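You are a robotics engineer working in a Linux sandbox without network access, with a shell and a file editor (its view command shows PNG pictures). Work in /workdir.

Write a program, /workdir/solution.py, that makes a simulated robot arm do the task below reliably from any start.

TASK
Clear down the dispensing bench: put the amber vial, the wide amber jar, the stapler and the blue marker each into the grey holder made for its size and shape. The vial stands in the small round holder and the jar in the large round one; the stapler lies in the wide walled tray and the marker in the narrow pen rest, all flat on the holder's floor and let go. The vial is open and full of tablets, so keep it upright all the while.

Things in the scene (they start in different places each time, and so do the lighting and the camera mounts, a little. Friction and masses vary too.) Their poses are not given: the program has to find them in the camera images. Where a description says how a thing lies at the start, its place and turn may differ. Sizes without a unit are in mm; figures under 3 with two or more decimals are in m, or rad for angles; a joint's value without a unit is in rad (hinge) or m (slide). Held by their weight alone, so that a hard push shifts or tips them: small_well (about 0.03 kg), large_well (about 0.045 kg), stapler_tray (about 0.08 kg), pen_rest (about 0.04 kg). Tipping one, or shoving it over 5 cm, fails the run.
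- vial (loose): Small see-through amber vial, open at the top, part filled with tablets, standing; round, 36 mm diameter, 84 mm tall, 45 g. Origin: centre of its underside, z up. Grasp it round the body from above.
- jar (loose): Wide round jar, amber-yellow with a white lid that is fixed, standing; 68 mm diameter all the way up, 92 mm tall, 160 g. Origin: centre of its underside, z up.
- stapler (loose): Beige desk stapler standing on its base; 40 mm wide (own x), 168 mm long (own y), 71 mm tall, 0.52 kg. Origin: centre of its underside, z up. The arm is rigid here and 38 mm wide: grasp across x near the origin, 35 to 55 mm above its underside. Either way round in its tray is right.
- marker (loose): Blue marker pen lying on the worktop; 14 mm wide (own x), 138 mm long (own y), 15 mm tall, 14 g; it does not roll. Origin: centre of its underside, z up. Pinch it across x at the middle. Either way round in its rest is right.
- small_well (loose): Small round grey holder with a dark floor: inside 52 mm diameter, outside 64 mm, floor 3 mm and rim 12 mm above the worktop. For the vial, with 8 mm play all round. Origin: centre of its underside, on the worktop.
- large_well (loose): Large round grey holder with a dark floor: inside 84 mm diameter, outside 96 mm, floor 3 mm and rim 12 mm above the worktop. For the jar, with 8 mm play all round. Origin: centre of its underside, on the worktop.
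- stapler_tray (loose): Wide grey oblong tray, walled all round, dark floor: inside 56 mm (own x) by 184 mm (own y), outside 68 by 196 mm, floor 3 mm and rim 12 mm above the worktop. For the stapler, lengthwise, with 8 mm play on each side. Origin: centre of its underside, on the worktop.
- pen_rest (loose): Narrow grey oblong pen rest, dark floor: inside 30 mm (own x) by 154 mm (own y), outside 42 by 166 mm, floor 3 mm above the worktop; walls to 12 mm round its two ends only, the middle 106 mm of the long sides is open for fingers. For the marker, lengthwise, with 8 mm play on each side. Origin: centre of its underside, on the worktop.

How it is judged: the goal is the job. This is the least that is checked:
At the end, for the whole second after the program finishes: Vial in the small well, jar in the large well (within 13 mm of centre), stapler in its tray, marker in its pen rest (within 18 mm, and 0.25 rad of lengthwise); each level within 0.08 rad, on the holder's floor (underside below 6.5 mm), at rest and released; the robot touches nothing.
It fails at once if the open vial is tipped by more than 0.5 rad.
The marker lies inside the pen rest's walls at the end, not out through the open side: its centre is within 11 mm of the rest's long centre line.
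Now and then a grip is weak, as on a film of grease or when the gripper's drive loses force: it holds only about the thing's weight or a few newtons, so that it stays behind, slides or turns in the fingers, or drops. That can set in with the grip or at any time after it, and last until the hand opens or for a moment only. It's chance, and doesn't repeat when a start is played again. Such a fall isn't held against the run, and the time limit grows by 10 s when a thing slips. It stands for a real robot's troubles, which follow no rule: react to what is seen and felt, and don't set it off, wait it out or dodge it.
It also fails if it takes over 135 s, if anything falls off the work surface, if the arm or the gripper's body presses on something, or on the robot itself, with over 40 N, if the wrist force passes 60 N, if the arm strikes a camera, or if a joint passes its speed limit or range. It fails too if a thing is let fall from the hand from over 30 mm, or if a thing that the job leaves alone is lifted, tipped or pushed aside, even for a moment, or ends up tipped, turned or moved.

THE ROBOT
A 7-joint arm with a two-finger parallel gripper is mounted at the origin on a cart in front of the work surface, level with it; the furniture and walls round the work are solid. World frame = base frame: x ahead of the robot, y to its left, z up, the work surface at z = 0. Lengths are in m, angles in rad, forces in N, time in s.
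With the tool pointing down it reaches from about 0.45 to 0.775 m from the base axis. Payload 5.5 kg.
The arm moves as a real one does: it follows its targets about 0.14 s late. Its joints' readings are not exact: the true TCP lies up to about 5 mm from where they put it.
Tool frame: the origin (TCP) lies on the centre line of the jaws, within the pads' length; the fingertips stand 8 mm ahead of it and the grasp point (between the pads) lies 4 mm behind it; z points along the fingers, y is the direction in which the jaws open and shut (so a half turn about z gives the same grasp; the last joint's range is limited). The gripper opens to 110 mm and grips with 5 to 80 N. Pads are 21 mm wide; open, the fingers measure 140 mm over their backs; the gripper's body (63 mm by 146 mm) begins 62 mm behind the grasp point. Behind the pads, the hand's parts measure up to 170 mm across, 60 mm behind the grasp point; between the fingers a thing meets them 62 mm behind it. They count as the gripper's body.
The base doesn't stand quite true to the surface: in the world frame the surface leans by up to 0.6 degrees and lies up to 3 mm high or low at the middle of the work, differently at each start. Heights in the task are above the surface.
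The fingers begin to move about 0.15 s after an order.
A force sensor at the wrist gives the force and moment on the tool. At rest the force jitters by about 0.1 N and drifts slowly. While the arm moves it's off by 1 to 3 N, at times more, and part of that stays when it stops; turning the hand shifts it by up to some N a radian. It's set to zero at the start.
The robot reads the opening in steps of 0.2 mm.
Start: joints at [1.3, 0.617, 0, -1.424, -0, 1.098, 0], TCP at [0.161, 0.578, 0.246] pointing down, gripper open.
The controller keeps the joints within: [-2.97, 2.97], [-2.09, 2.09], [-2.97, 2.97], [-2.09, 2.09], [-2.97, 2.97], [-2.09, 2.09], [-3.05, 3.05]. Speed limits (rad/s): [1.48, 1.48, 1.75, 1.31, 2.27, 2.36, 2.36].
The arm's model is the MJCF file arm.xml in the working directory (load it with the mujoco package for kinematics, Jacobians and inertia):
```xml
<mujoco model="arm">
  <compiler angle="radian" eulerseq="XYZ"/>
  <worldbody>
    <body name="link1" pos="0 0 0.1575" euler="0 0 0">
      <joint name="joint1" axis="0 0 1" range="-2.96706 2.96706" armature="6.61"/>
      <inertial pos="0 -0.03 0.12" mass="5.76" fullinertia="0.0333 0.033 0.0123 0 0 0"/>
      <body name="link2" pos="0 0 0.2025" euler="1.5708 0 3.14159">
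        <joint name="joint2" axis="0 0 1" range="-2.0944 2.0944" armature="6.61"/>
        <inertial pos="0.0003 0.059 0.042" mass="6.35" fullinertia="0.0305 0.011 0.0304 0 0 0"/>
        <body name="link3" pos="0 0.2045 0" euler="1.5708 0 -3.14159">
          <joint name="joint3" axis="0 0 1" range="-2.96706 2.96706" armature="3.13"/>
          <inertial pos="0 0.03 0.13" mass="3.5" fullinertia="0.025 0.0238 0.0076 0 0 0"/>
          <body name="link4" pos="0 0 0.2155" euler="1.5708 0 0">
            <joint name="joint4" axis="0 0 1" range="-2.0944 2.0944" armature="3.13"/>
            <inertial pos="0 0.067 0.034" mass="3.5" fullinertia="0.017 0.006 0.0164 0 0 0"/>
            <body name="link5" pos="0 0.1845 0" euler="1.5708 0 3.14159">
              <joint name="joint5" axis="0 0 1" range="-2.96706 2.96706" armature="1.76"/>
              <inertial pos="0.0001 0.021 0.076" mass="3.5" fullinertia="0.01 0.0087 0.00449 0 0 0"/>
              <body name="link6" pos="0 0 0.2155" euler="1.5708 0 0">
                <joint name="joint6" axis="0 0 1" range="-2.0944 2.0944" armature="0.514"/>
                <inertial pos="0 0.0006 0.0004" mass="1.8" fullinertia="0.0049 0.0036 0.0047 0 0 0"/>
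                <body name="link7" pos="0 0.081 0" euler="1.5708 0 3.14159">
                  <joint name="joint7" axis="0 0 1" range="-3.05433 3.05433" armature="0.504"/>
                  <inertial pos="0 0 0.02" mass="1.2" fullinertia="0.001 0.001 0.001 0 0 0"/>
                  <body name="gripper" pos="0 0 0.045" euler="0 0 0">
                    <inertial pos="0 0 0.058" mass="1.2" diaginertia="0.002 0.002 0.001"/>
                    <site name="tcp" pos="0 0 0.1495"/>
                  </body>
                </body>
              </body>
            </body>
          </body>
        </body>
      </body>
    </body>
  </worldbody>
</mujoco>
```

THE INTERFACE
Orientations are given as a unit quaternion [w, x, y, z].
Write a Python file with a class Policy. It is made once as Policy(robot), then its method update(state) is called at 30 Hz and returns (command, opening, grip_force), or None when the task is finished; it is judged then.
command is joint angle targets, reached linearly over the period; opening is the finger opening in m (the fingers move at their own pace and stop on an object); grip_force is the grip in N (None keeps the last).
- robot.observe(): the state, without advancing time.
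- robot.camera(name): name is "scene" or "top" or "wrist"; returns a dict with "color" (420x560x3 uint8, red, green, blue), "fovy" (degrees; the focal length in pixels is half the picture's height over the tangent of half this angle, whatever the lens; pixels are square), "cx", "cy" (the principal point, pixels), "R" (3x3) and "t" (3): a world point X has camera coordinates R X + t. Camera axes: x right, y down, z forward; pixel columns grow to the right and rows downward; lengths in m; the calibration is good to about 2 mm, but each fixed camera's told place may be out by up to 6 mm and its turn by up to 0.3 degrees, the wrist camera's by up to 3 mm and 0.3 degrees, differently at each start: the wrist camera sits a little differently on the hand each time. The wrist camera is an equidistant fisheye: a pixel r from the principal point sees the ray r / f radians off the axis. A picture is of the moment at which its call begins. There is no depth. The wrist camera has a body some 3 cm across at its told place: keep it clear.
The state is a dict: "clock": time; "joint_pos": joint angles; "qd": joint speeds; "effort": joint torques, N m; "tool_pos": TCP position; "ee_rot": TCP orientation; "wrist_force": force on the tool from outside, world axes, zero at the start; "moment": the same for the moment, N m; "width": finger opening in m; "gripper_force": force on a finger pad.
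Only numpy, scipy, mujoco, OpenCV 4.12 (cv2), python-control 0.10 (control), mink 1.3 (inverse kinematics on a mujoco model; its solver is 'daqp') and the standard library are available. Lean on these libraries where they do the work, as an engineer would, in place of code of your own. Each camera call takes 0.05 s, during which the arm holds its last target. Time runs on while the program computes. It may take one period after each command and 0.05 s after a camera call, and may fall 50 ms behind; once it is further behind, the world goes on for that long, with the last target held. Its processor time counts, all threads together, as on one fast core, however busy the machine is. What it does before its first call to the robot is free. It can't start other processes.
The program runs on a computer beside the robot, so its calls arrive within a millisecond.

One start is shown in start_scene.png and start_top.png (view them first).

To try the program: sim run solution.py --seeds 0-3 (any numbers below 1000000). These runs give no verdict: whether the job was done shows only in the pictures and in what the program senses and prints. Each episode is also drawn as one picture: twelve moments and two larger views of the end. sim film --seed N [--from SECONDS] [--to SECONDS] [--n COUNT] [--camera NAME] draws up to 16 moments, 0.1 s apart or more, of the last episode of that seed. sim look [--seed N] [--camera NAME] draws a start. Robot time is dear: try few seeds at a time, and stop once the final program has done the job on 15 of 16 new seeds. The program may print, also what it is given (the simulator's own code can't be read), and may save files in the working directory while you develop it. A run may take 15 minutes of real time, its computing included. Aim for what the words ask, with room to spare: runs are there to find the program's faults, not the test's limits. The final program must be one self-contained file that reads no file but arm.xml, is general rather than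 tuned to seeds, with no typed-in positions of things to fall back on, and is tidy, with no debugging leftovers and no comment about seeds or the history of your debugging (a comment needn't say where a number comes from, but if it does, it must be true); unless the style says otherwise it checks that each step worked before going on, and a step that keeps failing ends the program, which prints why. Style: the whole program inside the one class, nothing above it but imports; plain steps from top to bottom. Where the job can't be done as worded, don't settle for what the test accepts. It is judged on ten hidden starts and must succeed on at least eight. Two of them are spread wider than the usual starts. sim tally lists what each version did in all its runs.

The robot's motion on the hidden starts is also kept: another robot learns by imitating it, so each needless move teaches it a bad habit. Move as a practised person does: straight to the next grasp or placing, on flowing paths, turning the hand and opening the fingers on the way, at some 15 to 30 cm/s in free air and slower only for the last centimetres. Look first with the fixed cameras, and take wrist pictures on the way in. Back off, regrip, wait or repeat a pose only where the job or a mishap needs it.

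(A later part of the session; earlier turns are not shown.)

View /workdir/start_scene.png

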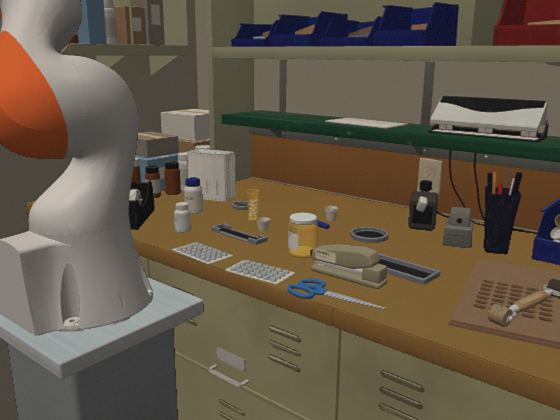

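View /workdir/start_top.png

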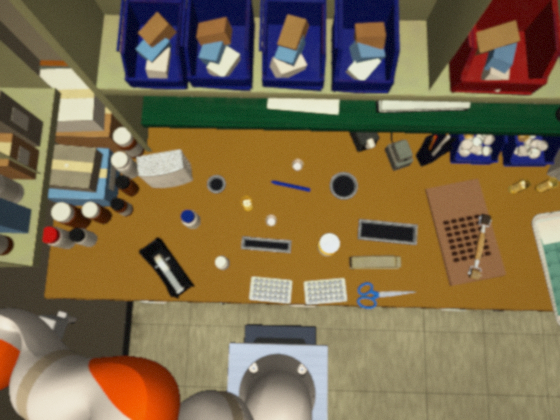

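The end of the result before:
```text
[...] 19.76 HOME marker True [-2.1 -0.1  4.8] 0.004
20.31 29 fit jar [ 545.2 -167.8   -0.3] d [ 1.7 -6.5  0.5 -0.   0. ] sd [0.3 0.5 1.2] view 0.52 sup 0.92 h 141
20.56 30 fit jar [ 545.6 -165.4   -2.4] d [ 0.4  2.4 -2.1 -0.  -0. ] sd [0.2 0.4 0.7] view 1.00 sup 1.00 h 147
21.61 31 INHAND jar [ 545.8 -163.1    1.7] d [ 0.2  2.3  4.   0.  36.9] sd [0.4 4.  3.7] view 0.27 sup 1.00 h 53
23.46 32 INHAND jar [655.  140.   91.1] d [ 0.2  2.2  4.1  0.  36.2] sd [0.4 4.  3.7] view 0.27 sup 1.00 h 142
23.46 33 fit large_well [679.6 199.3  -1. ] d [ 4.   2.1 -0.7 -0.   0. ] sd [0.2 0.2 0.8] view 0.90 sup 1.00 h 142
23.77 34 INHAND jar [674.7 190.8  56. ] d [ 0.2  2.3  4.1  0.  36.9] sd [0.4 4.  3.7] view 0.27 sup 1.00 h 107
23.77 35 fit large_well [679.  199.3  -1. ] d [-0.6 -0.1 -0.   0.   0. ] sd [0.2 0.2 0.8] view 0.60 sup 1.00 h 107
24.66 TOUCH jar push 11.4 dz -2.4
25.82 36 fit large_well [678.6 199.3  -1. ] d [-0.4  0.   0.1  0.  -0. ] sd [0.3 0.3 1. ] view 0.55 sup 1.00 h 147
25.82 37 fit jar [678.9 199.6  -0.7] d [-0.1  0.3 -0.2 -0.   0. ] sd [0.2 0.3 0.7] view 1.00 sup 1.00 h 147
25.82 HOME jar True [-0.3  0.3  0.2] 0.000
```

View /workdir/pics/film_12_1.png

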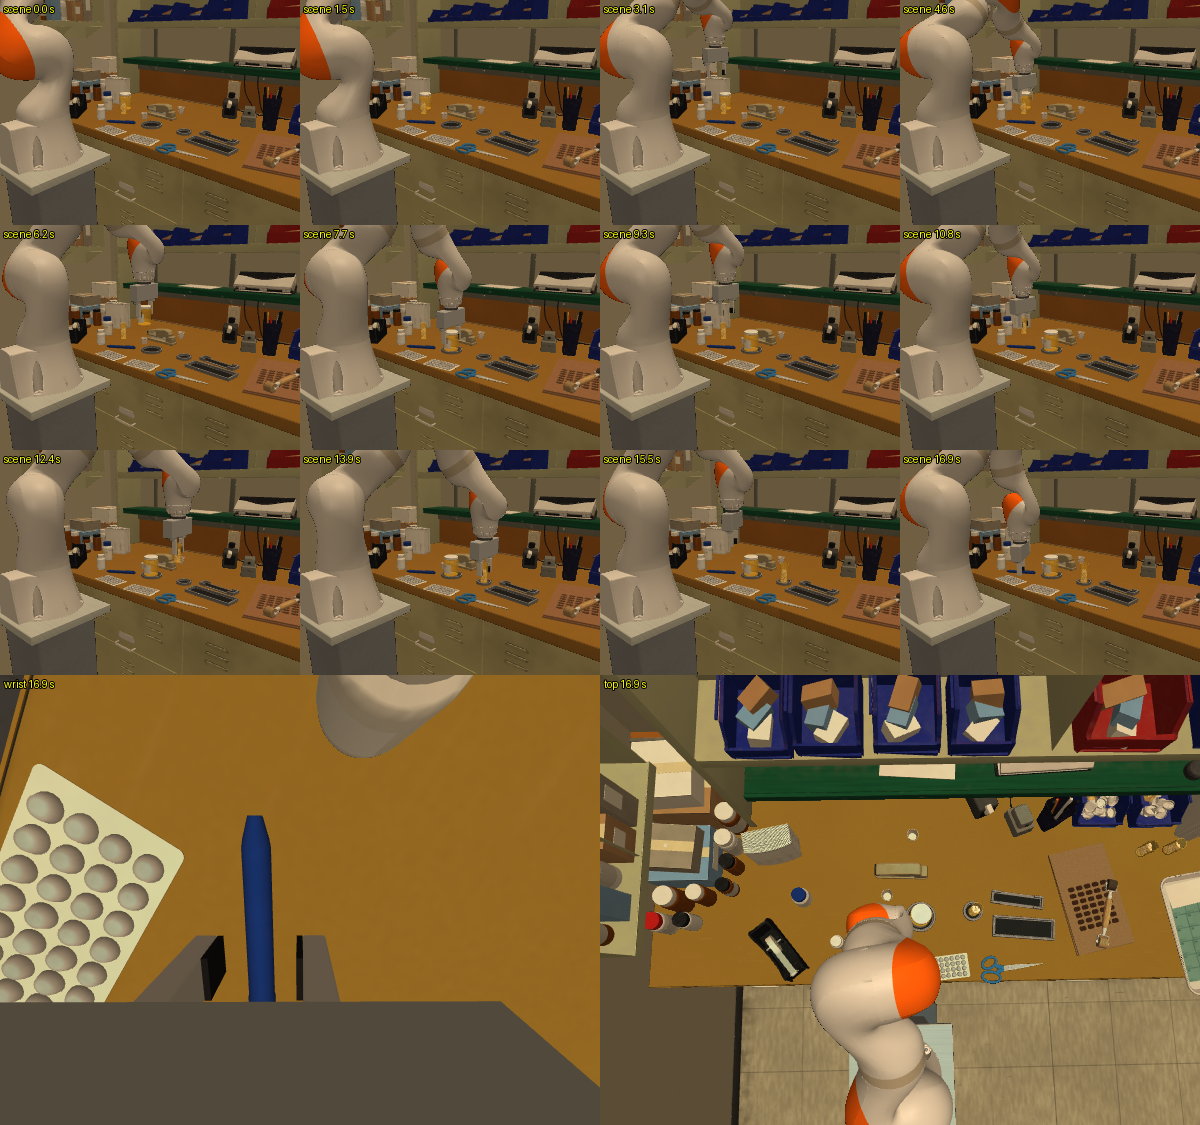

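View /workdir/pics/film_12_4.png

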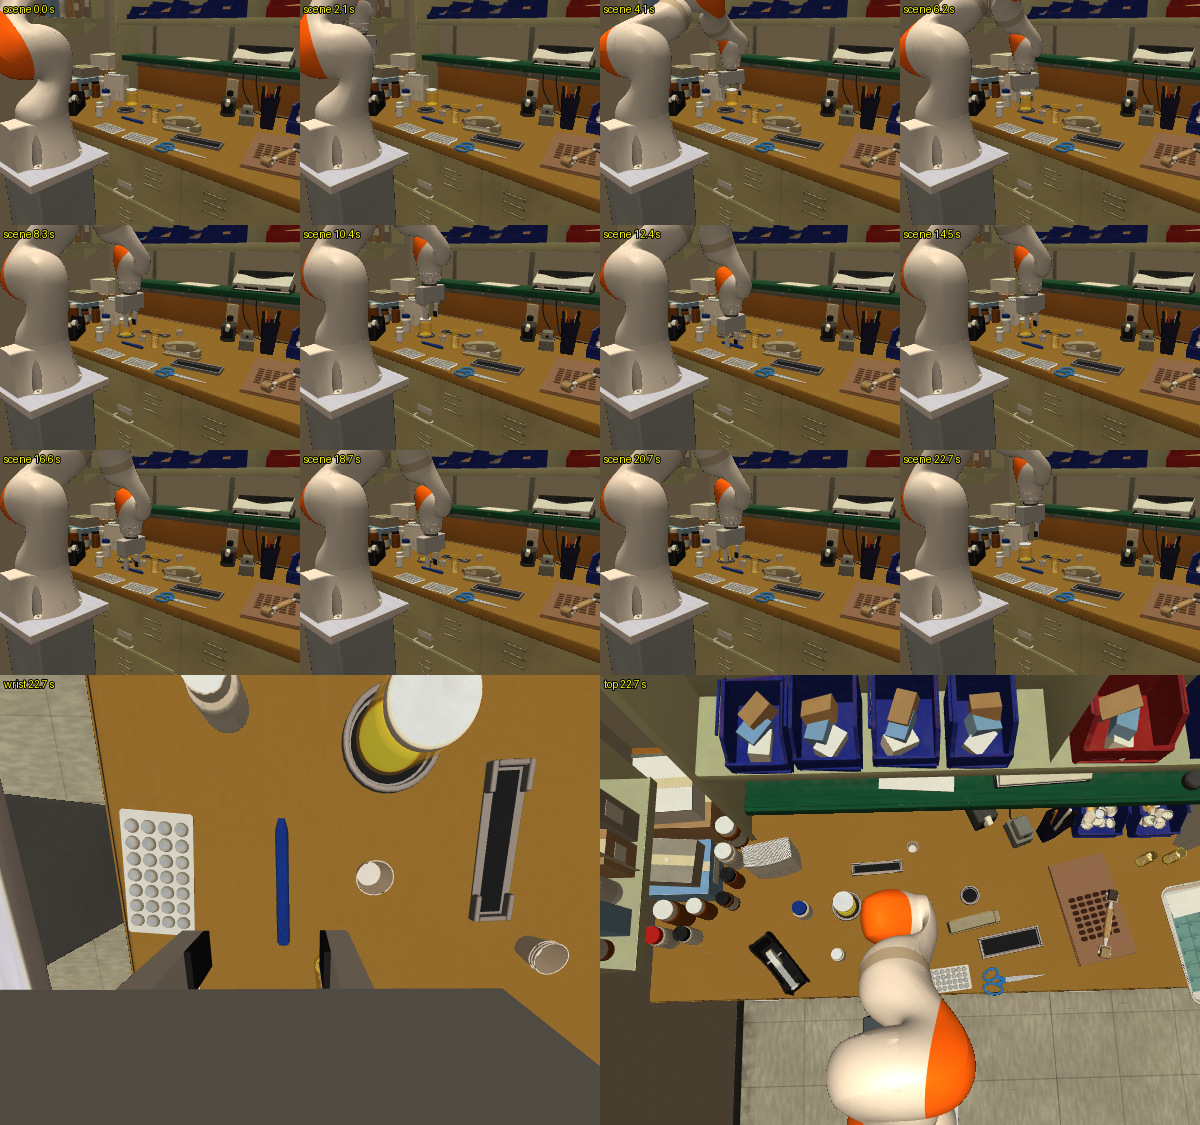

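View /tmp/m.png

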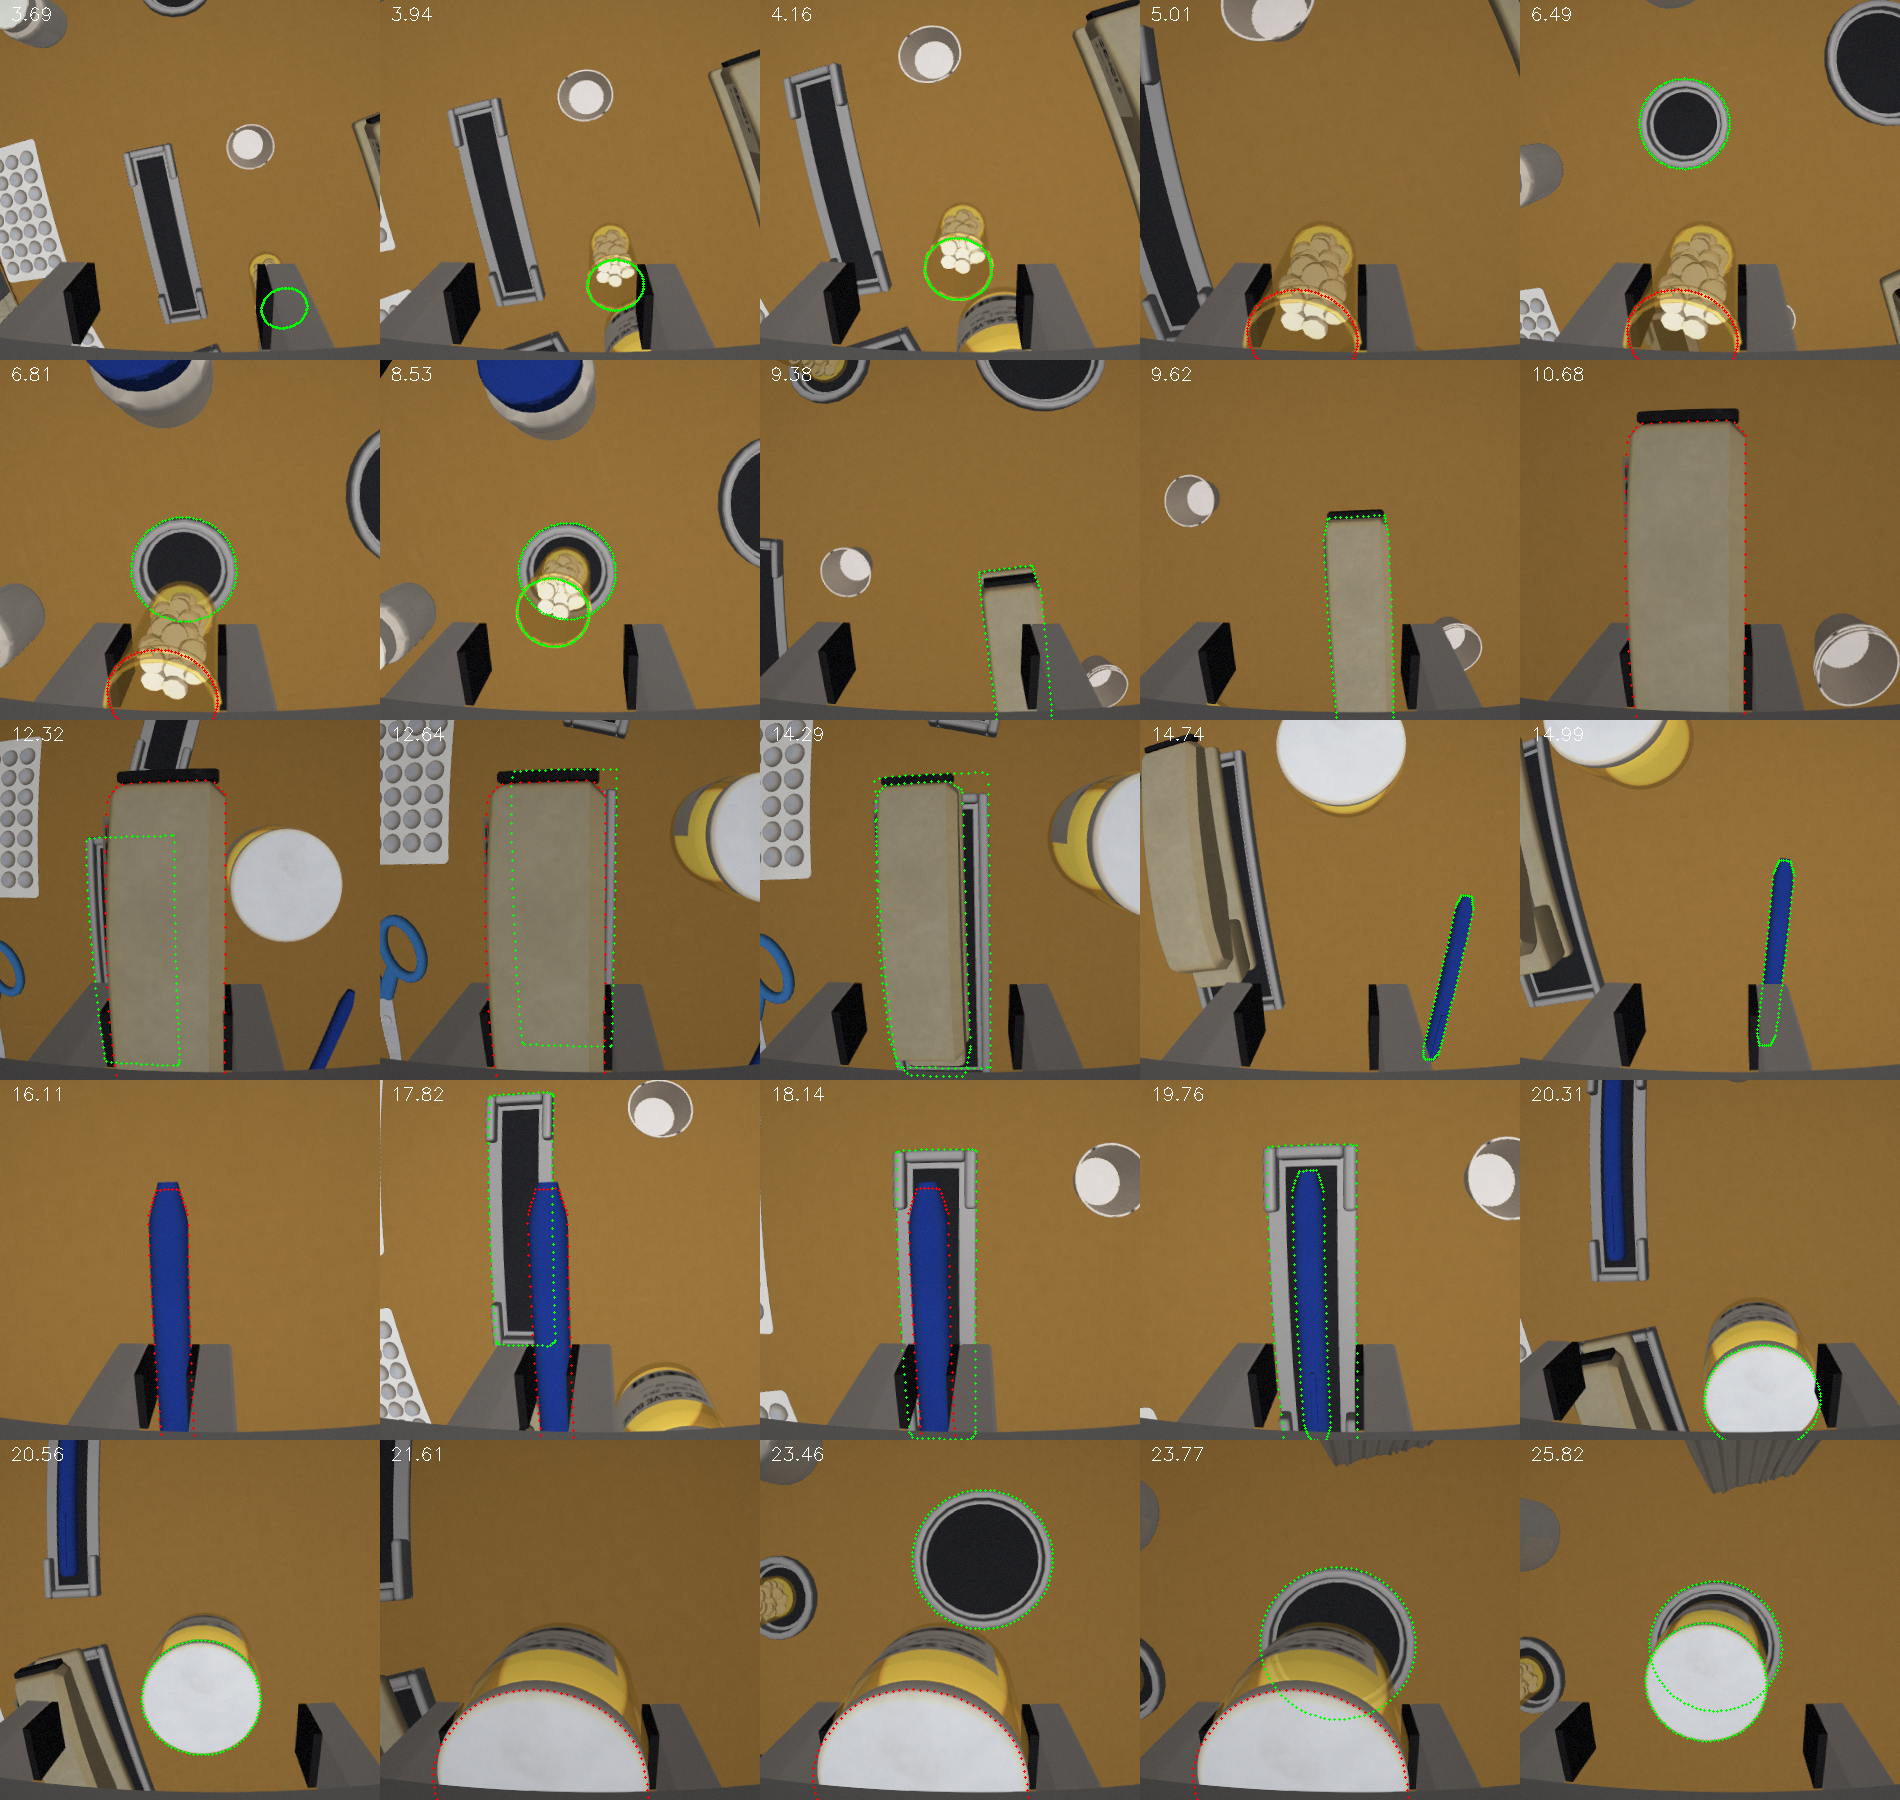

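```bash
cd /workdir; cat > dev/tr.py <<'E'
import sys,pickle,numpy as np
T=pickle.load(open(f'dev/log/{sys.argv[1]}.pkl','rb'))[0]
for r in T[(T[:,0]>float(sys.argv[2]))&(T[:,0]<float(sys.argv[3]))]: print('%.2f xy %.1f %.1f z %.1f tgt %.1f F %.1f %.1f %.1f M %.2f %.2f w %.1f g %.1f'%(r[0],r[1]*1e3,r[2]*1e3,r[3]*1e3,r[8]*1e3,*r[11:16],r[17]*1e3,r[18]))
E
python dev/tr.py 0.01748 8.75 9.6; echo; python dev/tr.py 0.01257 15.55 16.1;echo; python dev/tr.py 0.01257 17.7 18.75; python dev/show.py 0.01748 0 7;python dev/show.py 0.01748 12 30; python dev/show.py 0.02316;python dev/show.py 0.01454
```

```text
8.78 xy 451.8 22.4 z 27.6 tgt 11.7 F 1.2 0.0 -0.7 M 0.01 -0.01 w 42.1 g 0.0
8.81 xy 451.8 22.4 z 23.5 tgt 10.5 F 0.6 -0.1 -1.0 M 0.00 -0.00 w 42.1 g 0.0
8.84 xy 451.7 22.4 z 20.0 tgt 9.7 F 0.2 0.4 -1.4 M 0.00 -0.01 w 42.1 g 0.0
8.88 xy 451.7 22.4 z 17.1 tgt 9.3 F 0.4 -0.4 -1.0 M -0.00 -0.01 w 42.1 g 0.0
8.91 xy 451.7 22.4 z 14.8 tgt 9.2 F 0.7 0.4 -1.0 M 0.01 -0.01 w 42.1 g 0.0
8.94 xy 451.7 22.4 z 13.0 tgt 9.2 F 0.9 0.1 -1.5 M 0.00 0.00 w 42.1 g 0.0
8.97 xy 451.6 22.4 z 11.7 tgt 9.2 F 1.0 -0.3 -0.9 M -0.01 -0.00 w 42.1 g 0.0
9.01 xy 451.6 22.4 z 10.8 tgt 9.2 F 0.3 -0.6 -0.8 M 0.02 0.00 w 42.1 g 0.0
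9.04 xy 451.7 22.4 z 10.2 tgt 9.2 F 0.0 -0.4 -0.2 M 0.01 0.01 w 42.1 g 0.0
9.07 xy 451.7 22.4 z 9.8 tgt 9.2 F 0.3 -0.5 -0.1 M 0.01 -0.01 w 42.1 g 0.0
9.11 xy 451.7 22.4 z 9.6 tgt 9.2 F -2.2 -0.5 5.1 M -0.00 0.94 w 40.4 g 2.3
9.14 xy 451.0 22.3 z 9.4 tgt 9.2 F -19.9 -0.9 28.5 M 0.00 4.64 w 35.3 g 14.4
9.18 xy 450.4 22.3 z 9.3 tgt 9.2 F -18.5 -0.3 33.0 M -0.03 4.54 w 34.2 g 16.3
9.21 xy 450.3 22.3 z 9.3 tgt 9.2 F -17.8 -0.3 33.1 M -0.03 4.48 w 34.0 g 16.3
9.24 xy 450.3 22.3 z 9.3 tgt 9.2 F -17.5 -0.3 33.3 M -0.05 4.48 w 34.2 g 16.5
9.28 xy 450.3 22.3 z 9.3 tgt 9.2 F -17.8 -0.5 33.7 M -0.05 4.49 w 34.2 g 16.7
9.31 xy 450.6 22.3 z 9.3 tgt 9.2 F 6.6 -0.4 21.2 M -0.09 -0.70 w 35.8 g 10.7
9.34 xy 452.3 22.4 z 9.5 tgt 9.2 F 14.6 -0.1 11.0 M 0.02 -2.13 w 42.9 g 5.3
9.38 xy 453.0 22.4 z 9.6 tgt 9.7 F 12.4 0.0 11.7 M 0.03 -1.98 w 48.0 g 5.4
9.41 xy 453.2 22.4 z 9.7 tgt 10.7 F 12.1 0.1 11.2 M 0.04 -2.00 w 50.7 g 5.7
9.44 xy 453.1 22.4 z 9.7 tgt 12.3 F 9.3 0.0 7.5 M 0.04 -1.38 w 52.0 g 3.8
9.47 xy 452.6 22.4 z 9.8 tgt 14.6 F 1.5 -0.1 0.4 M 0.02 -0.08 w 52.6 g 0.2
9.51 xy 452.0 22.4 z 10.1 tgt 17.7 F -0.2 -0.6 -0.9 M 0.01 0.05 w 53.0 g 0.0
9.54 xy 451.8 22.4 z 10.9 tgt 21.5 F 0.1 -0.4 -0.5 M 0.00 0.00 w 53.1 g 0.0
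9.57 xy 451.7 22.4 z 12.2 tgt 26.0 F 0.4 -0.5 -0.5 M 0.01 -0.00 w 53.3 g 0.0

15.57 xy 626.8 -203.7 z 48.6 tgt 43.0 F 0.0 -0.2 -1.3 M 0.01 0.01 w 64.0 g 0.0
15.60 xy 626.8 -203.7 z 46.8 tgt 43.0 F 0.1 0.4 -2.0 M 0.02 -0.00 w 64.0 g 0.0
15.63 xy 626.8 -203.7 z 45.4 tgt 43.0 F 0.5 0.0 -0.6 M 0.03 -0.00 w 64.0 g 0.0
15.67 xy 626.8 -203.7 z 44.5 tgt 43.0 F 0.6 0.4 -0.5 M 0.03 0.00 w 64.0 g 0.0
15.70 xy 626.9 -203.7 z 43.9 tgt 43.0 F 0.6 -0.1 -0.6 M 0.03 0.00 w 64.0 g 0.0
15.73 xy 626.9 -203.7 z 43.6 tgt 43.0 F 0.3 -0.2 -0.5 M 0.02 0.00 w 64.0 g 0.0
15.77 xy 626.9 -203.7 z 43.3 tgt 43.0 F 0.2 0.1 -0.4 M 0.02 0.00 w 62.4 g 0.0
15.80 xy 626.9 -203.8 z 43.2 tgt 43.0 F 0.2 -0.1 -0.3 M 0.03 0.00 w 54.9 g 0.0
15.83 xy 626.9 -203.8 z 43.1 tgt 43.0 F 0.2 -0.1 -0.3 M 0.02 0.00 w 44.1 g 0.0
15.87 xy 627.0 -203.8 z 43.1 tgt 43.2 F -0.6 0.1 -0.3 M 0.04 0.05 w 34.5 g 8.9
15.95 xy 627.0 -203.8 z 43.0 tgt 43.9 F -0.1 0.0 1.0 M 0.02 0.05 w 34.5 g 9.0
15.98 xy 627.0 -203.8 z 43.0 tgt 45.2 F 0.1 -0.3 0.3 M 0.02 0.04 w 34.5 g 9.0
16.02 xy 626.9 -203.8 z 43.1 tgt 47.2 F -0.0 -0.3 -1.1 M 0.02 -0.01 w 34.5 g 9.0
16.05 xy 626.9 -203.8 z 43.4 tgt 50.1 F -0.1 -0.2 -1.7 M 0.02 -0.01 w 34.5 g 9.0
16.08 xy 626.9 -203.7 z 44.1 tgt 53.7 F -0.3 0.2 -2.4 M 0.03 -0.00 w 34.5 g 9.0

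17.72 xy 528.3 -111.3 z 49.4 tgt 47.0 F 0.1 0.1 -0.2 M 0.02 0.00 w 34.5 g 9.0
17.75 xy 528.3 -111.4 z 48.8 tgt 46.5 F 0.3 -0.2 -0.6 M 0.02 -0.00 w 34.5 g 9.0
17.78 xy 528.3 -111.4 z 48.3 tgt 46.1 F 0.1 0.3 -0.7 M 0.02 0.00 w 34.5 g 9.0
17.82 xy 528.4 -111.4 z 47.8 tgt 45.7 F -0.1 0.3 -0.4 M 0.02 -0.01 w 34.5 g 9.0
17.85 xy 528.4 -111.4 z 47.4 tgt 45.2 F -0.3 0.6 -0.3 M 0.02 -0.00 w 34.5 g 9.0
17.88 xy 528.4 -111.4 z 46.9 tgt 44.8 F -0.1 0.0 -0.9 M 0.02 -0.00 w 34.5 g 9.0
17.92 xy 528.4 -111.4 z 46.5 tgt 44.4 F -0.0 0.3 -0.7 M 0.02 -0.00 w 34.5 g 9.0
17.95 xy 528.4 -111.4 z 46.0 tgt 43.9 F -0.3 0.1 -0.6 M 0.01 0.01 w 34.5 g 9.0
17.98 xy 528.4 -111.4 z 45.6 tgt 43.5 F 0.2 -0.1 0.4 M 0.02 -0.02 w 34.5 g 9.0
18.02 xy 528.4 -111.4 z 45.2 tgt 43.1 F -0.1 -0.4 0.6 M 0.01 -0.02 w 34.3 g 9.0
18.05 xy 528.4 -111.4 z 44.7 tgt 42.6 F -0.2 -0.1 0.4 M 0.01 0.00 w 34.3 g 9.0
18.08 xy 528.4 -111.4 z 44.3 tgt 42.2 F -0.1 -0.1 0.6 M 0.02 -0.01 w 34.3 g 9.0
18.12 xy 528.4 -111.4 z 43.9 tgt 41.8 F -0.3 -0.2 0.4 M 0.02 -0.00 w 34.3 g 9.0
18.15 xy 528.4 -111.4 z 43.4 tgt 41.3 F 0.2 -0.5 0.7 M 0.02 -0.02 w 34.3 g 9.0
18.18 xy 528.4 -111.4 z 43.0 tgt 40.9 F 0.4 -0.5 0.4 M 0.02 -0.01 w 34.3 g 9.0
18.22 xy 528.4 -111.4 z 42.6 tgt 40.5 F 0.5 -0.4 0.6 M 0.01 -0.01 w 34.3 g 9.0
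18.25 xy 528.4 -111.4 z 42.1 tgt 40.0 F 0.4 -0.0 0.4 M 0.01 -0.00 w 34.3 g 9.0
18.28 xy 528.4 -111.4 z 41.7 tgt 39.6 F 0.3 0.0 0.6 M 0.02 0.01 w 34.3 g 9.0
18.32 xy 528.4 -111.4 z 41.3 tgt 39.2 F 0.4 0.3 0.8 M 0.01 -0.01 w 34.2 g 9.0
18.35 xy 528.4 -111.4 z 40.8 tgt 38.7 F 0.1 0.3 0.7 M 0.01 -0.02 w 34.2 g 9.0
18.38 xy 528.4 -111.4 z 40.4 tgt 38.3 F 0.2 -0.2 0.7 M 0.01 -0.02 w 34.2 g 9.0
18.42 xy 528.4 -111.4 z 40.0 tgt 37.9 F -0.3 0.0 0.6 M 0.02 -0.03 w 34.2 g 9.0
18.45 xy 528.4 -111.4 z 39.6 tgt 39.6 F -2.0 0.6 17.7 M 0.08 0.42 w 34.2 g 8.8
18.48 xy 528.6 -111.4 z 39.4 tgt 39.6 F -2.9 0.7 18.0 M 0.11 0.63 w 34.2 g 8.8
18.52 xy 528.5 -111.4 z 39.2 tgt 39.6 F -3.5 0.4 18.2 M 0.13 0.66 w 34.2 g 8.8
18.55 xy 528.5 -111.4 z 39.3 tgt 39.6 F -2.0 0.4 10.5 M 0.08 0.45 w 34.2 g 8.9
18.58 xy 528.5 -111.4 z 39.4 tgt 39.6 F -0.9 -0.1 4.1 M 0.04 0.20 w 34.2 g 9.0
18.62 xy 528.4 -111.4 z 39.4 tgt 39.6 F -0.0 0.1 0.8 M 0.01 0.00 w 34.2 g 9.0
18.65 xy 528.4 -111.4 z 39.5 tgt 39.6 F 0.1 -0.1 -0.3 M 0.02 0.01 w 35.8 g 0.0
18.68 xy 528.4 -111.4 z 39.5 tgt 39.8 F 0.0 -0.0 -0.2 M 0.02 0.01 w 43.1 g 0.0
18.72 xy 528.4 -111.4 z 39.5 tgt 40.6 F -0.1 -0.1 -0.1 M 0.02 -0.00 w 48.5 g 0.0
0.00 0 fit pads [159.8 578.7 242.9] d [-0.7  0.5 -2.6  0.  -0. ] sd [0.1 0.2 0.2] view 1.00 sup 0.89 h 246
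3.11 1 fit jar [666.2 218.8  -1.9] d [ 2.2 -5.2 -1.9  0.   0. ] sd [0.5 0.9 2.6] view 0.69 sup 0.91 h 210
3.36 2 fit jar [666.5 220.1  -4.2] d [ 0.3  1.3 -2.3 -0.  -0. ] sd [0.2 0.4 1.2] view 0.83 sup 1.00 h 172
4.41 3 INHAND jar [666.5 220.4   0.9] d [ 0.1  0.3  5.1  0.  -4.8] sd [1.  4.  3.9] view 0.27 sup 1.00 h 51
5.26 4 INHAND jar [623.8 197.5  54.6] d [ 0.   0.3  5.1  0.  -5.5] sd [1.  4.  3.9] view 0.27 sup 1.00 h 105
5.26 5 fit large_well [557.  165.1  -2.9] d [-5.2  0.5  0.6 -0.   0. ] sd [1.5 0.6 1.8] view 0.16 sup 1.00 h 105
5.61 6 INHAND jar [572.5 170.3  49.6] d [ 0.1  0.4  4.8  0.  -3.4] sd [1. 4. 4.] view 0.27 sup 1.00 h 100
5.61 7 fit large_well [558.1 164.9  -2.7] d [-4.1  0.3  0.8  0.   0. ] sd [0.5 0.3 1.7] view 0.42 sup 1.00 h 100
6.42 TOUCH jar push 24.1 dz -0.4
13.71 14 fit marker [452.9  19.5  -2.6] d [ 0.   0.  -0.1 -0.1 -0. ] sd [0.2 0.8 1.7] view 1.00 sup 0.96 h 168
13.79 15 fit marker [452.9  19.5  -2.7] d [ 0.   0.  -0.1 -0.1 -0. ] sd [0.2 0.8 1.5] view 1.00 sup 0.96 h 169
17.54 16 fit marker [452.9  19.5  -2.7] d [-0.  -0.  -0.1  0.1 -0. ] sd [0.2 0.8 1.7] view 1.00 sup 0.96 h 168
17.62 17 fit marker [452.9  19.5  -2.8] d [ 0.   0.  -0.1 -0.  -0. ] sd [0.2 0.8 1.5] view 1.00 sup 0.96 h 169
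21.38 18 fit marker [452.9  19.4  -2.9] d [-0.  -0.1 -0.   0.1 -0. ] sd [0.2 0.8 1.7] view 1.00 sup 0.96 h 168
0.00 0 fit pads [159.4 575.9 244.6] d [-1.1 -2.3 -0.9 -0.   0. ] sd [0.1 0.1 0.2] view 1.00 sup 1.00 h 246
4.46 1 fit stapler [ 481.5 -339.4   -0.6] d [-10.5   4.6  -0.6 -46.4  -0. ] sd [0.4 0.9 3. ] view 0.71 sup 0.99 h 209
4.74 2 fit stapler [ 482.6 -342.9   -1.1] d [ 1.1 -3.5 -0.5 -1.1  0. ] sd [0.3 1.  2. ] view 0.75 sup 0.92 h 165
5.79 3 INHAND stapler [ 483.2 -342.7   -2.9] d [  0.5   0.2  -1.8  -1.7 -35.6] sd [0.3 1.2 1.8] view 0.46 sup 0.91 h 42
7.97 4 INHAND stapler [655.7  40.1  98.5] d [ 0.4  1.2 -1.6 -1.3 -6.2] sd [0.3 1.6 1.9] view 0.40 sup 0.92 h 143
7.97 5 fit stapler_tray [681.   96.2  -0.9] d [  0.1  -0.7  -0.4 -16.4  -0. ] sd [0.4 1.4 2. ] view 0.44 sup 0.98 h 143
8.29 6 INHAND stapler [677.1  87.2  50.7] d [  0.5   0.4  -1.7  -1.6 -26.1] sd [0.3 1.2 1.7] view 0.46 sup 0.93 h 96
8.29 7 fit stapler_tray [680.   94.6  -1.7] d [-1.  -1.6 -0.8  1.9  0. ] sd [0.4 0.4 1.7] view 0.41 sup 0.97 h 96
8.78 TOUCH stapler push 12.0 dz 3.6
9.61 8 fit stapler_tray [679.6  94.   -1. ] d [-0.3 -0.6  0.7 -1.3  0. ] sd [0.3 0.3 1. ] view 0.56 sup 1.00 h 106
9.61 9 fit stapler [680.4  96.    4.1] d [ 0.4  1.2 -0.5 -4.  -0. ] sd [0.2 0.4 1.1] view 0.86 sup 0.99 h 106
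9.61 HOME stapler True [-2.   0.9  5.2] -0.003
10.29 10 fit jar [ 648.  -147.3   -1.2] d [ 0.3  1.2 -0.2  0.  -0. ] sd [0.7 1.1 1.6] view 0.26 sup 1.00 h 150
10.54 11 fit jar [ 648.8 -148.7   -3.1] d [ 0.9 -1.4 -1.9 -0.   0. ] sd [0.2 0.5 1.3] view 0.66 sup 1.00 h 148
11.59 12 INHAND jar [ 648.9 -148.6   -3.9] d [ 0.   0.1 -0.8  0.   2.7] sd [0.5 4.1 3.6] view 0.28 sup 1.00 h 52
12.81 13 INHAND jar [ 498.8 -134.6   49.4] d [-0.  -0.  -0.6  0.   0.7] sd [2.1 3.6 3.7] view 0.28 sup 0.89 h 105
12.81 14 fit large_well [ 434.6 -127.4   -1.5] d [-1.4  1.   0.1  0.   0. ] sd [1.  0.3 1.7] view 0.34 sup 1.00 h 105
13.12 15 INHAND jar [ 445.9 -128.8   45.3] d [ 0.1  0.1 -0.7  0.   2.8] sd [2.8 3.1 3.7] view 0.28 sup 0.85 h 101
13.12 16 fit large_well [ 434.6 -128.8   -1.7] d [ 0.  -1.4 -0.2 -0.  -0. ] sd [0.3 0.3 1.4] view 0.49 sup 1.00 h 101
13.94 TOUCH jar push 11.8 dz -0.6
14.84 17 fit large_well [ 435.2 -129.1   -2. ] d [ 0.6 -0.3 -0.3  0.  -0. ] sd [0.3 0.3 1.2] view 0.57 sup 1.00 h 128
14.84 18 fit jar [ 434.6 -129.    -2.2] d [-0.2 -0.3 -2.6 -0.   0. ] sd [0.3 0.2 0.7] view 1.00 sup 0.90 h 128
14.84 HOME jar True [ 0.4 -0.4 -0.2] 0.000
15.53 19 fit marker [ 611.2 -284.3   -2.9] d [-0.5  0.  -0.8 -3.1  0. ] sd [0.3 0.9 1.3] view 1.00 sup 1.00 h 130
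15.78 20 fit marker [ 611.8 -284.2   -3.2] d [ 0.5  0.1 -0.3 -0.7 -0. ] sd [0.5 0.8 1.4] view 0.48 sup 0.93 h 96
16.66 21 INHAND marker [ 611.6 -285.6   -7.4] d [ -0.1  -1.3  -4.3   1.8 -35.9] sd [0.4 0.6 2.6] view 0.47 sup 0.89 h 8
18.38 22 INHAND marker [503.7 -14.5 113.6] d [ -0.4   0.9  -4.1   0.8 -19.2] sd [0.3 0.5 2.5] view 0.48 sup 0.98 h 129
18.38 23 fit pen_rest [479.5  44.4  -1.5] d [-0.5  1.5 -0.  -8.9 -0. ] sd [0.3 1.4 1.4] view 0.52 sup 1.00 h 129
18.69 24 INHAND marker [484.1  33.5  98.9] d [  0.1  -0.5  -3.1   0.3 -23.4] sd [0.3 0.6 2.4] view 0.48 sup 0.89 h 114
18.69 25 fit pen_rest [478.6  44.   -1.4] d [-1.  -0.4  0.1  3.3  0. ] sd [0.3 0.4 1.5] view 0.45 sup 1.00 h 114
19.64 TOUCH marker push 16.5 dz 0.9
20.38 26 fit pen_rest [478.6  43.3  -1.6] d [ 0.1 -0.7 -0.2  1.   0. ] sd [0.3 0.3 1.2] view 0.62 sup 0.92 h 56
20.38 27 fit marker [478.9  43.7   4.2] d [ 0.3 -0.3  2.1 -2.6 -0. ] sd [0.3 0.7 2.6] view 0.82 sup 0.94 h 56
20.38 HOME marker True [-0.4  0.3  5.8] -0.004
20.93 28 fit vial [588.8 124.7  -1.4] d [ 9. -2.  0.  0.  0.] sd [0.7 0.2 1.3] view 1.00 sup 0.69 h 141
21.21 29 fit vial [589.1 125.8  -2.4] d [ 0.3  1.1 -1.1 -0.  -0. ] sd [0.3 0.4 1.2] view 1.00 sup 0.71 h 146
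22.26 30 INHAND vial [589.3 125.7  -6.1] d [ 0.2 -0.2 -3.6 -0.  -4.1] sd [0.8 3.7 3.9] view 0.25 sup 0.88 h 48
23.21 31 INHAND vial [609.9 186.7 112.5] d [ -0.2  -1.2  -1.7  -0.  -25.8] sd [0.7 3.7 3.8] view 0.25 sup 0.92 h 164
23.21 32 fit small_well [626.1 250.2  -1.8] d [-5.2 -3.8 -0.2  0.   0. ] sd [0.2 0.2 1. ] view 1.00 sup 1.00 h 164
23.59 33 INHAND vial [623.5 239.1 174.1] d [ -0.6  -1.1  -1.7  -0.  -26.6] sd [1.7 3.3 3.8] view 0.25 sup 1.00 h 226
23.59 34 fit small_well [624.5 249.6  -2. ] d [-1.6 -0.6 -0.2  0.   0. ] sd [0.3 0.3 1.1] view 0.99 sup 1.00 h 226
25.88 TOUCH vial push 13.0 dz -4.8
27.11 35 fit small_well [624.  248.8  -2.1] d [-0.5 -0.8 -0.1 -0.   0. ] sd [0.3 0.3 1.1] view 0.67 sup 1.00 h 148
27.11 36 fit vial [623.1 248.5  -2.1] d [-1.6 -1.2  1.8  0.   0. ] sd [0.6 0.6 1.7] view 1.00 sup 0.76 h 148
27.11 HOME vial True [ 0.8 -0.5  0. ] -0.000
0.00 0 fit pads [160.9 579.9 243.9] d [ 0.4  1.8 -1.6 -0.  -0. ] sd [0.1 0.1 0.2] view 1.00 sup 0.88 h 246
3.15 1 fit jar [652.3 201.2  -2. ] d [-3.7 -2.8 -2.  -0.   0. ] sd [0.4 0.9 2.5] view 0.69 sup 0.95 h 210
3.40 2 fit jar [652.5 202.5  -5.1] d [ 0.3  1.4 -3.1 -0.  -0. ] sd [0.2 0.5 1.2] view 0.85 sup 1.00 h 172
4.45 3 INHAND jar [652.5 202.8   0.3] d [ 0.   0.3  5.4  0.  -5.5] sd [1.  4.  3.9] view 0.27 sup 1.00 h 50
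6.27 4 INHAND jar [540.2 -93.7  87.5] d [ 0.   0.3  5.4  0.  -5.4] sd [1. 4. 4.] view 0.27 sup 1.00 h 137
6.27 5 fit large_well [ 517.2 -153.2   -3.5] d [0. 0. 0. 0. 0.] sd [4.5 4.5 2.9] view 0.00 sup 0.00 h 137
6.58 6 INHAND jar [ 521.2 -143.1   53.6] d [ 0.   0.2  5.6  0.  -6.4] sd [1.  4.  3.9] view 0.27 sup 1.00 h 103
6.58 7 fit large_well [ 518.6 -151.6   -3.7] d [ 1.4  1.6 -0.2 -0.  -0. ] sd [0.3 0.3 1.9] view 0.49 sup 1.00 h 103
7.60 TOUCH jar push 23.0 dz -4.0
8.53 8 fit large_well [ 519.  -151.5   -3.8] d [ 0.5  0.1 -0.1  0.   0. ] sd [0.3 0.3 1.5] view 0.53 sup 1.00 h 128
8.53 9 fit jar [ 519.1 -150.1   -4.4] d [ 0.5  1.6  0.5 -0.   0. ] sd [0.2 0.2 0.6] view 1.00 sup 1.00 h 128
8.53 HOME jar True [-1.4 -0.3 -0.5] -0.000
9.42 10 fit stapler [ 392.7 -417.9   -3.9] d [ -2.4   1.7  -0.8 -44.8  -0. ] sd [0.8 0.7 2.2] view 0.48 sup 0.91 h 150
9.67 11 fit stapler [ 392.1 -422.2   -4.9] d [-0.6 -4.3 -1.  -4.7  0. ] sd [0.4 0.8 1.7] view 0.62 sup 0.95 h 141
10.68 12 INHAND stapler [ 392.9 -421.    -5.2] d [  0.7   1.3  -0.3  -0.7 -22.5] sd [0.4 1.2 1.7] view 0.47 sup 0.89 h 38
11.50 13 INHAND stapler [ 439.6 -405.6   48.7] d [  0.5   1.5  -0.5  -0.8 -20.5] sd [0.3 1.2 1.6] view 0.47 sup 0.89 h 92
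11.50 14 fit stapler_tray [ 509.  -384.1   -6.1] d [ 3.8  1.  -1.8 -8.   0. ] sd [0.2 0.3 0.6] view 0.76 sup 0.99 h 92
11.85 15 INHAND stapler [ 498.  -386.3   45. ] d [  0.3   1.4   0.1  -1.7 -22.1] sd [0.3 1.3 1.7] view 0.48 sup 0.91 h 88
11.85 16 fit stapler_tray [ 508.1 -382.6   -6. ] d [-0.9  1.4  0.1  1.5 -0. ] sd [0.4 0.6 0.9] view 0.39 sup 0.81 h 88
12.57 TOUCH stapler push 21.6 dz 1.1
13.47 17 fit stapler_tray [ 508.3 -383.2   -5.6] d [ 0.1 -0.6  0.4  4.1  0. ] sd [0.3 0.3 1. ] view 0.54 sup 1.00 h 112
13.47 18 fit stapler [ 508.1 -379.1   -0.6] d [ 0.   3.6  1.4 -3.4 -0. ] sd [0.3 0.3 1.7] view 0.72 sup 0.97 h 112
13.47 HOME stapler True [-4.1  0.4  5. ] -0.008
13.68 19 fit vial [ 571.9 -263.6   -5.5] d [ 9.7 -3.1 -0.6 -0.   0. ] sd [0.4 0.2 1.1] view 1.00 sup 0.75 h 139
13.93 20 fit vial [ 571.3 -263.1   -6.6] d [-0.6  0.5 -1.1  0.  -0. ] sd [0.2 0.3 1. ] view 1.00 sup 0.82 h 148
15.05 21 INHAND vial [ 571.5 -263.7   -9.7] d [  0.2  -0.6  -3.1  -0.  -14.9] sd [0.7 3.6 3.8] view 0.25 sup 1.00 h 43
17.37 22 INHAND vial [536.8 135.5  96.2] d [  0.2  -0.6  -3.   -0.  -14.6] sd [0.7 3.6 3.8] view 0.25 sup 1.00 h 149
17.37 23 fit small_well [528.  199.7  -3.3] d [-2.4  0.7  1.1 -0.  -0. ] sd [0.2 0.2 1. ] view 1.00 sup 1.00 h 149
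17.68 24 INHAND vial [530.5 188.4  47.9] d [  0.2  -0.6  -3.   -0.  -14.4] sd [0.7 3.6 3.8] view 0.25 sup 1.00 h 101
17.68 25 fit small_well [527.1 198.5  -3. ] d [-1.  -1.2  0.4 -0.  -0. ] sd [0.2 0.3 0.9] view 0.72 sup 1.00 h 101
18.37 TOUCH vial push 14.6 dz 0.4
19.27 26 fit small_well [526.9 198.5  -2.8] d [-0.1 -0.   0.2 -0.  -0. ] sd [0.2 0.3 1. ] view 0.67 sup 1.00 h 123
19.27 27 fit vial [526.7 197.8  -1.8] d [-0.4 -0.8 -1.9  0.   0. ] sd [0.2 0.6 1.4] view 1.00 sup 0.73 h 123
19.27 HOME vial True [ 0.6 -0.3  1. ] 0.000
19.72 28 fit marker [633.9  48.7  -4.7] d [-0.7  1.9 -0.2  4.2 -0. ] sd [1.6 1.  1.3] view 0.28 sup 1.00 h 144
19.97 29 fit marker [634.1  49.1  -5. ] d [  0.2   0.4  -0.3 -10.3  -0. ] sd [0.3 0.8 1.5] view 0.62 sup 0.93 h 119
20.98 30 INHAND marker [633.8  48.9  -5.9] d [ -0.3  -0.2  -0.9   1.3 -10.4] sd [0.3 0.6 2.8] view 0.45 sup 0.88 h 7
22.13 31 INHAND marker [495.   25.3 112.9] d [ -0.4  -0.1  -1.    1.3 -10.4] sd [0.3 0.6 2.8] view 0.45 sup 0.88 h 125
22.13 32 fit pen_rest [430.7  16.9  -3.8] d [-2.9  1.8  0.1  1.9 -0. ] sd [0.5 0.4 1.3] view 0.55 sup 0.91 h 125
22.45 33 INHAND marker [442.6  18.2 108.2] d [ 0.1  0.3 -0.1  0.1 12.6] sd [0.3 0.6 2.8] view 0.45 sup 0.88 h 120
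22.45 34 fit pen_rest [431.3  15.9  -3.7] d [ 0.6 -1.   0.1 -7.4  0. ] sd [0.4 0.4 1.4] view 0.38 sup 1.00 h 120
23.63 TOUCH marker push 16.5 dz -0.9
25.07 35 fit pen_rest [431.2  15.6  -2.8] d [-0.2 -0.4  0.9 -6.1 -0. ] sd [0.2 0.3 0.9] view 0.85 sup 1.00 h 148
25.07 36 fit marker [431.7  18.    5. ] d [ 0.4  2.   6.9 -1.9 -0. ] sd [0.3 0.7 1.8] view 1.00 sup 1.00 h 148
25.07 HOME marker True [-2.5  0.   7.8] 0.004
```

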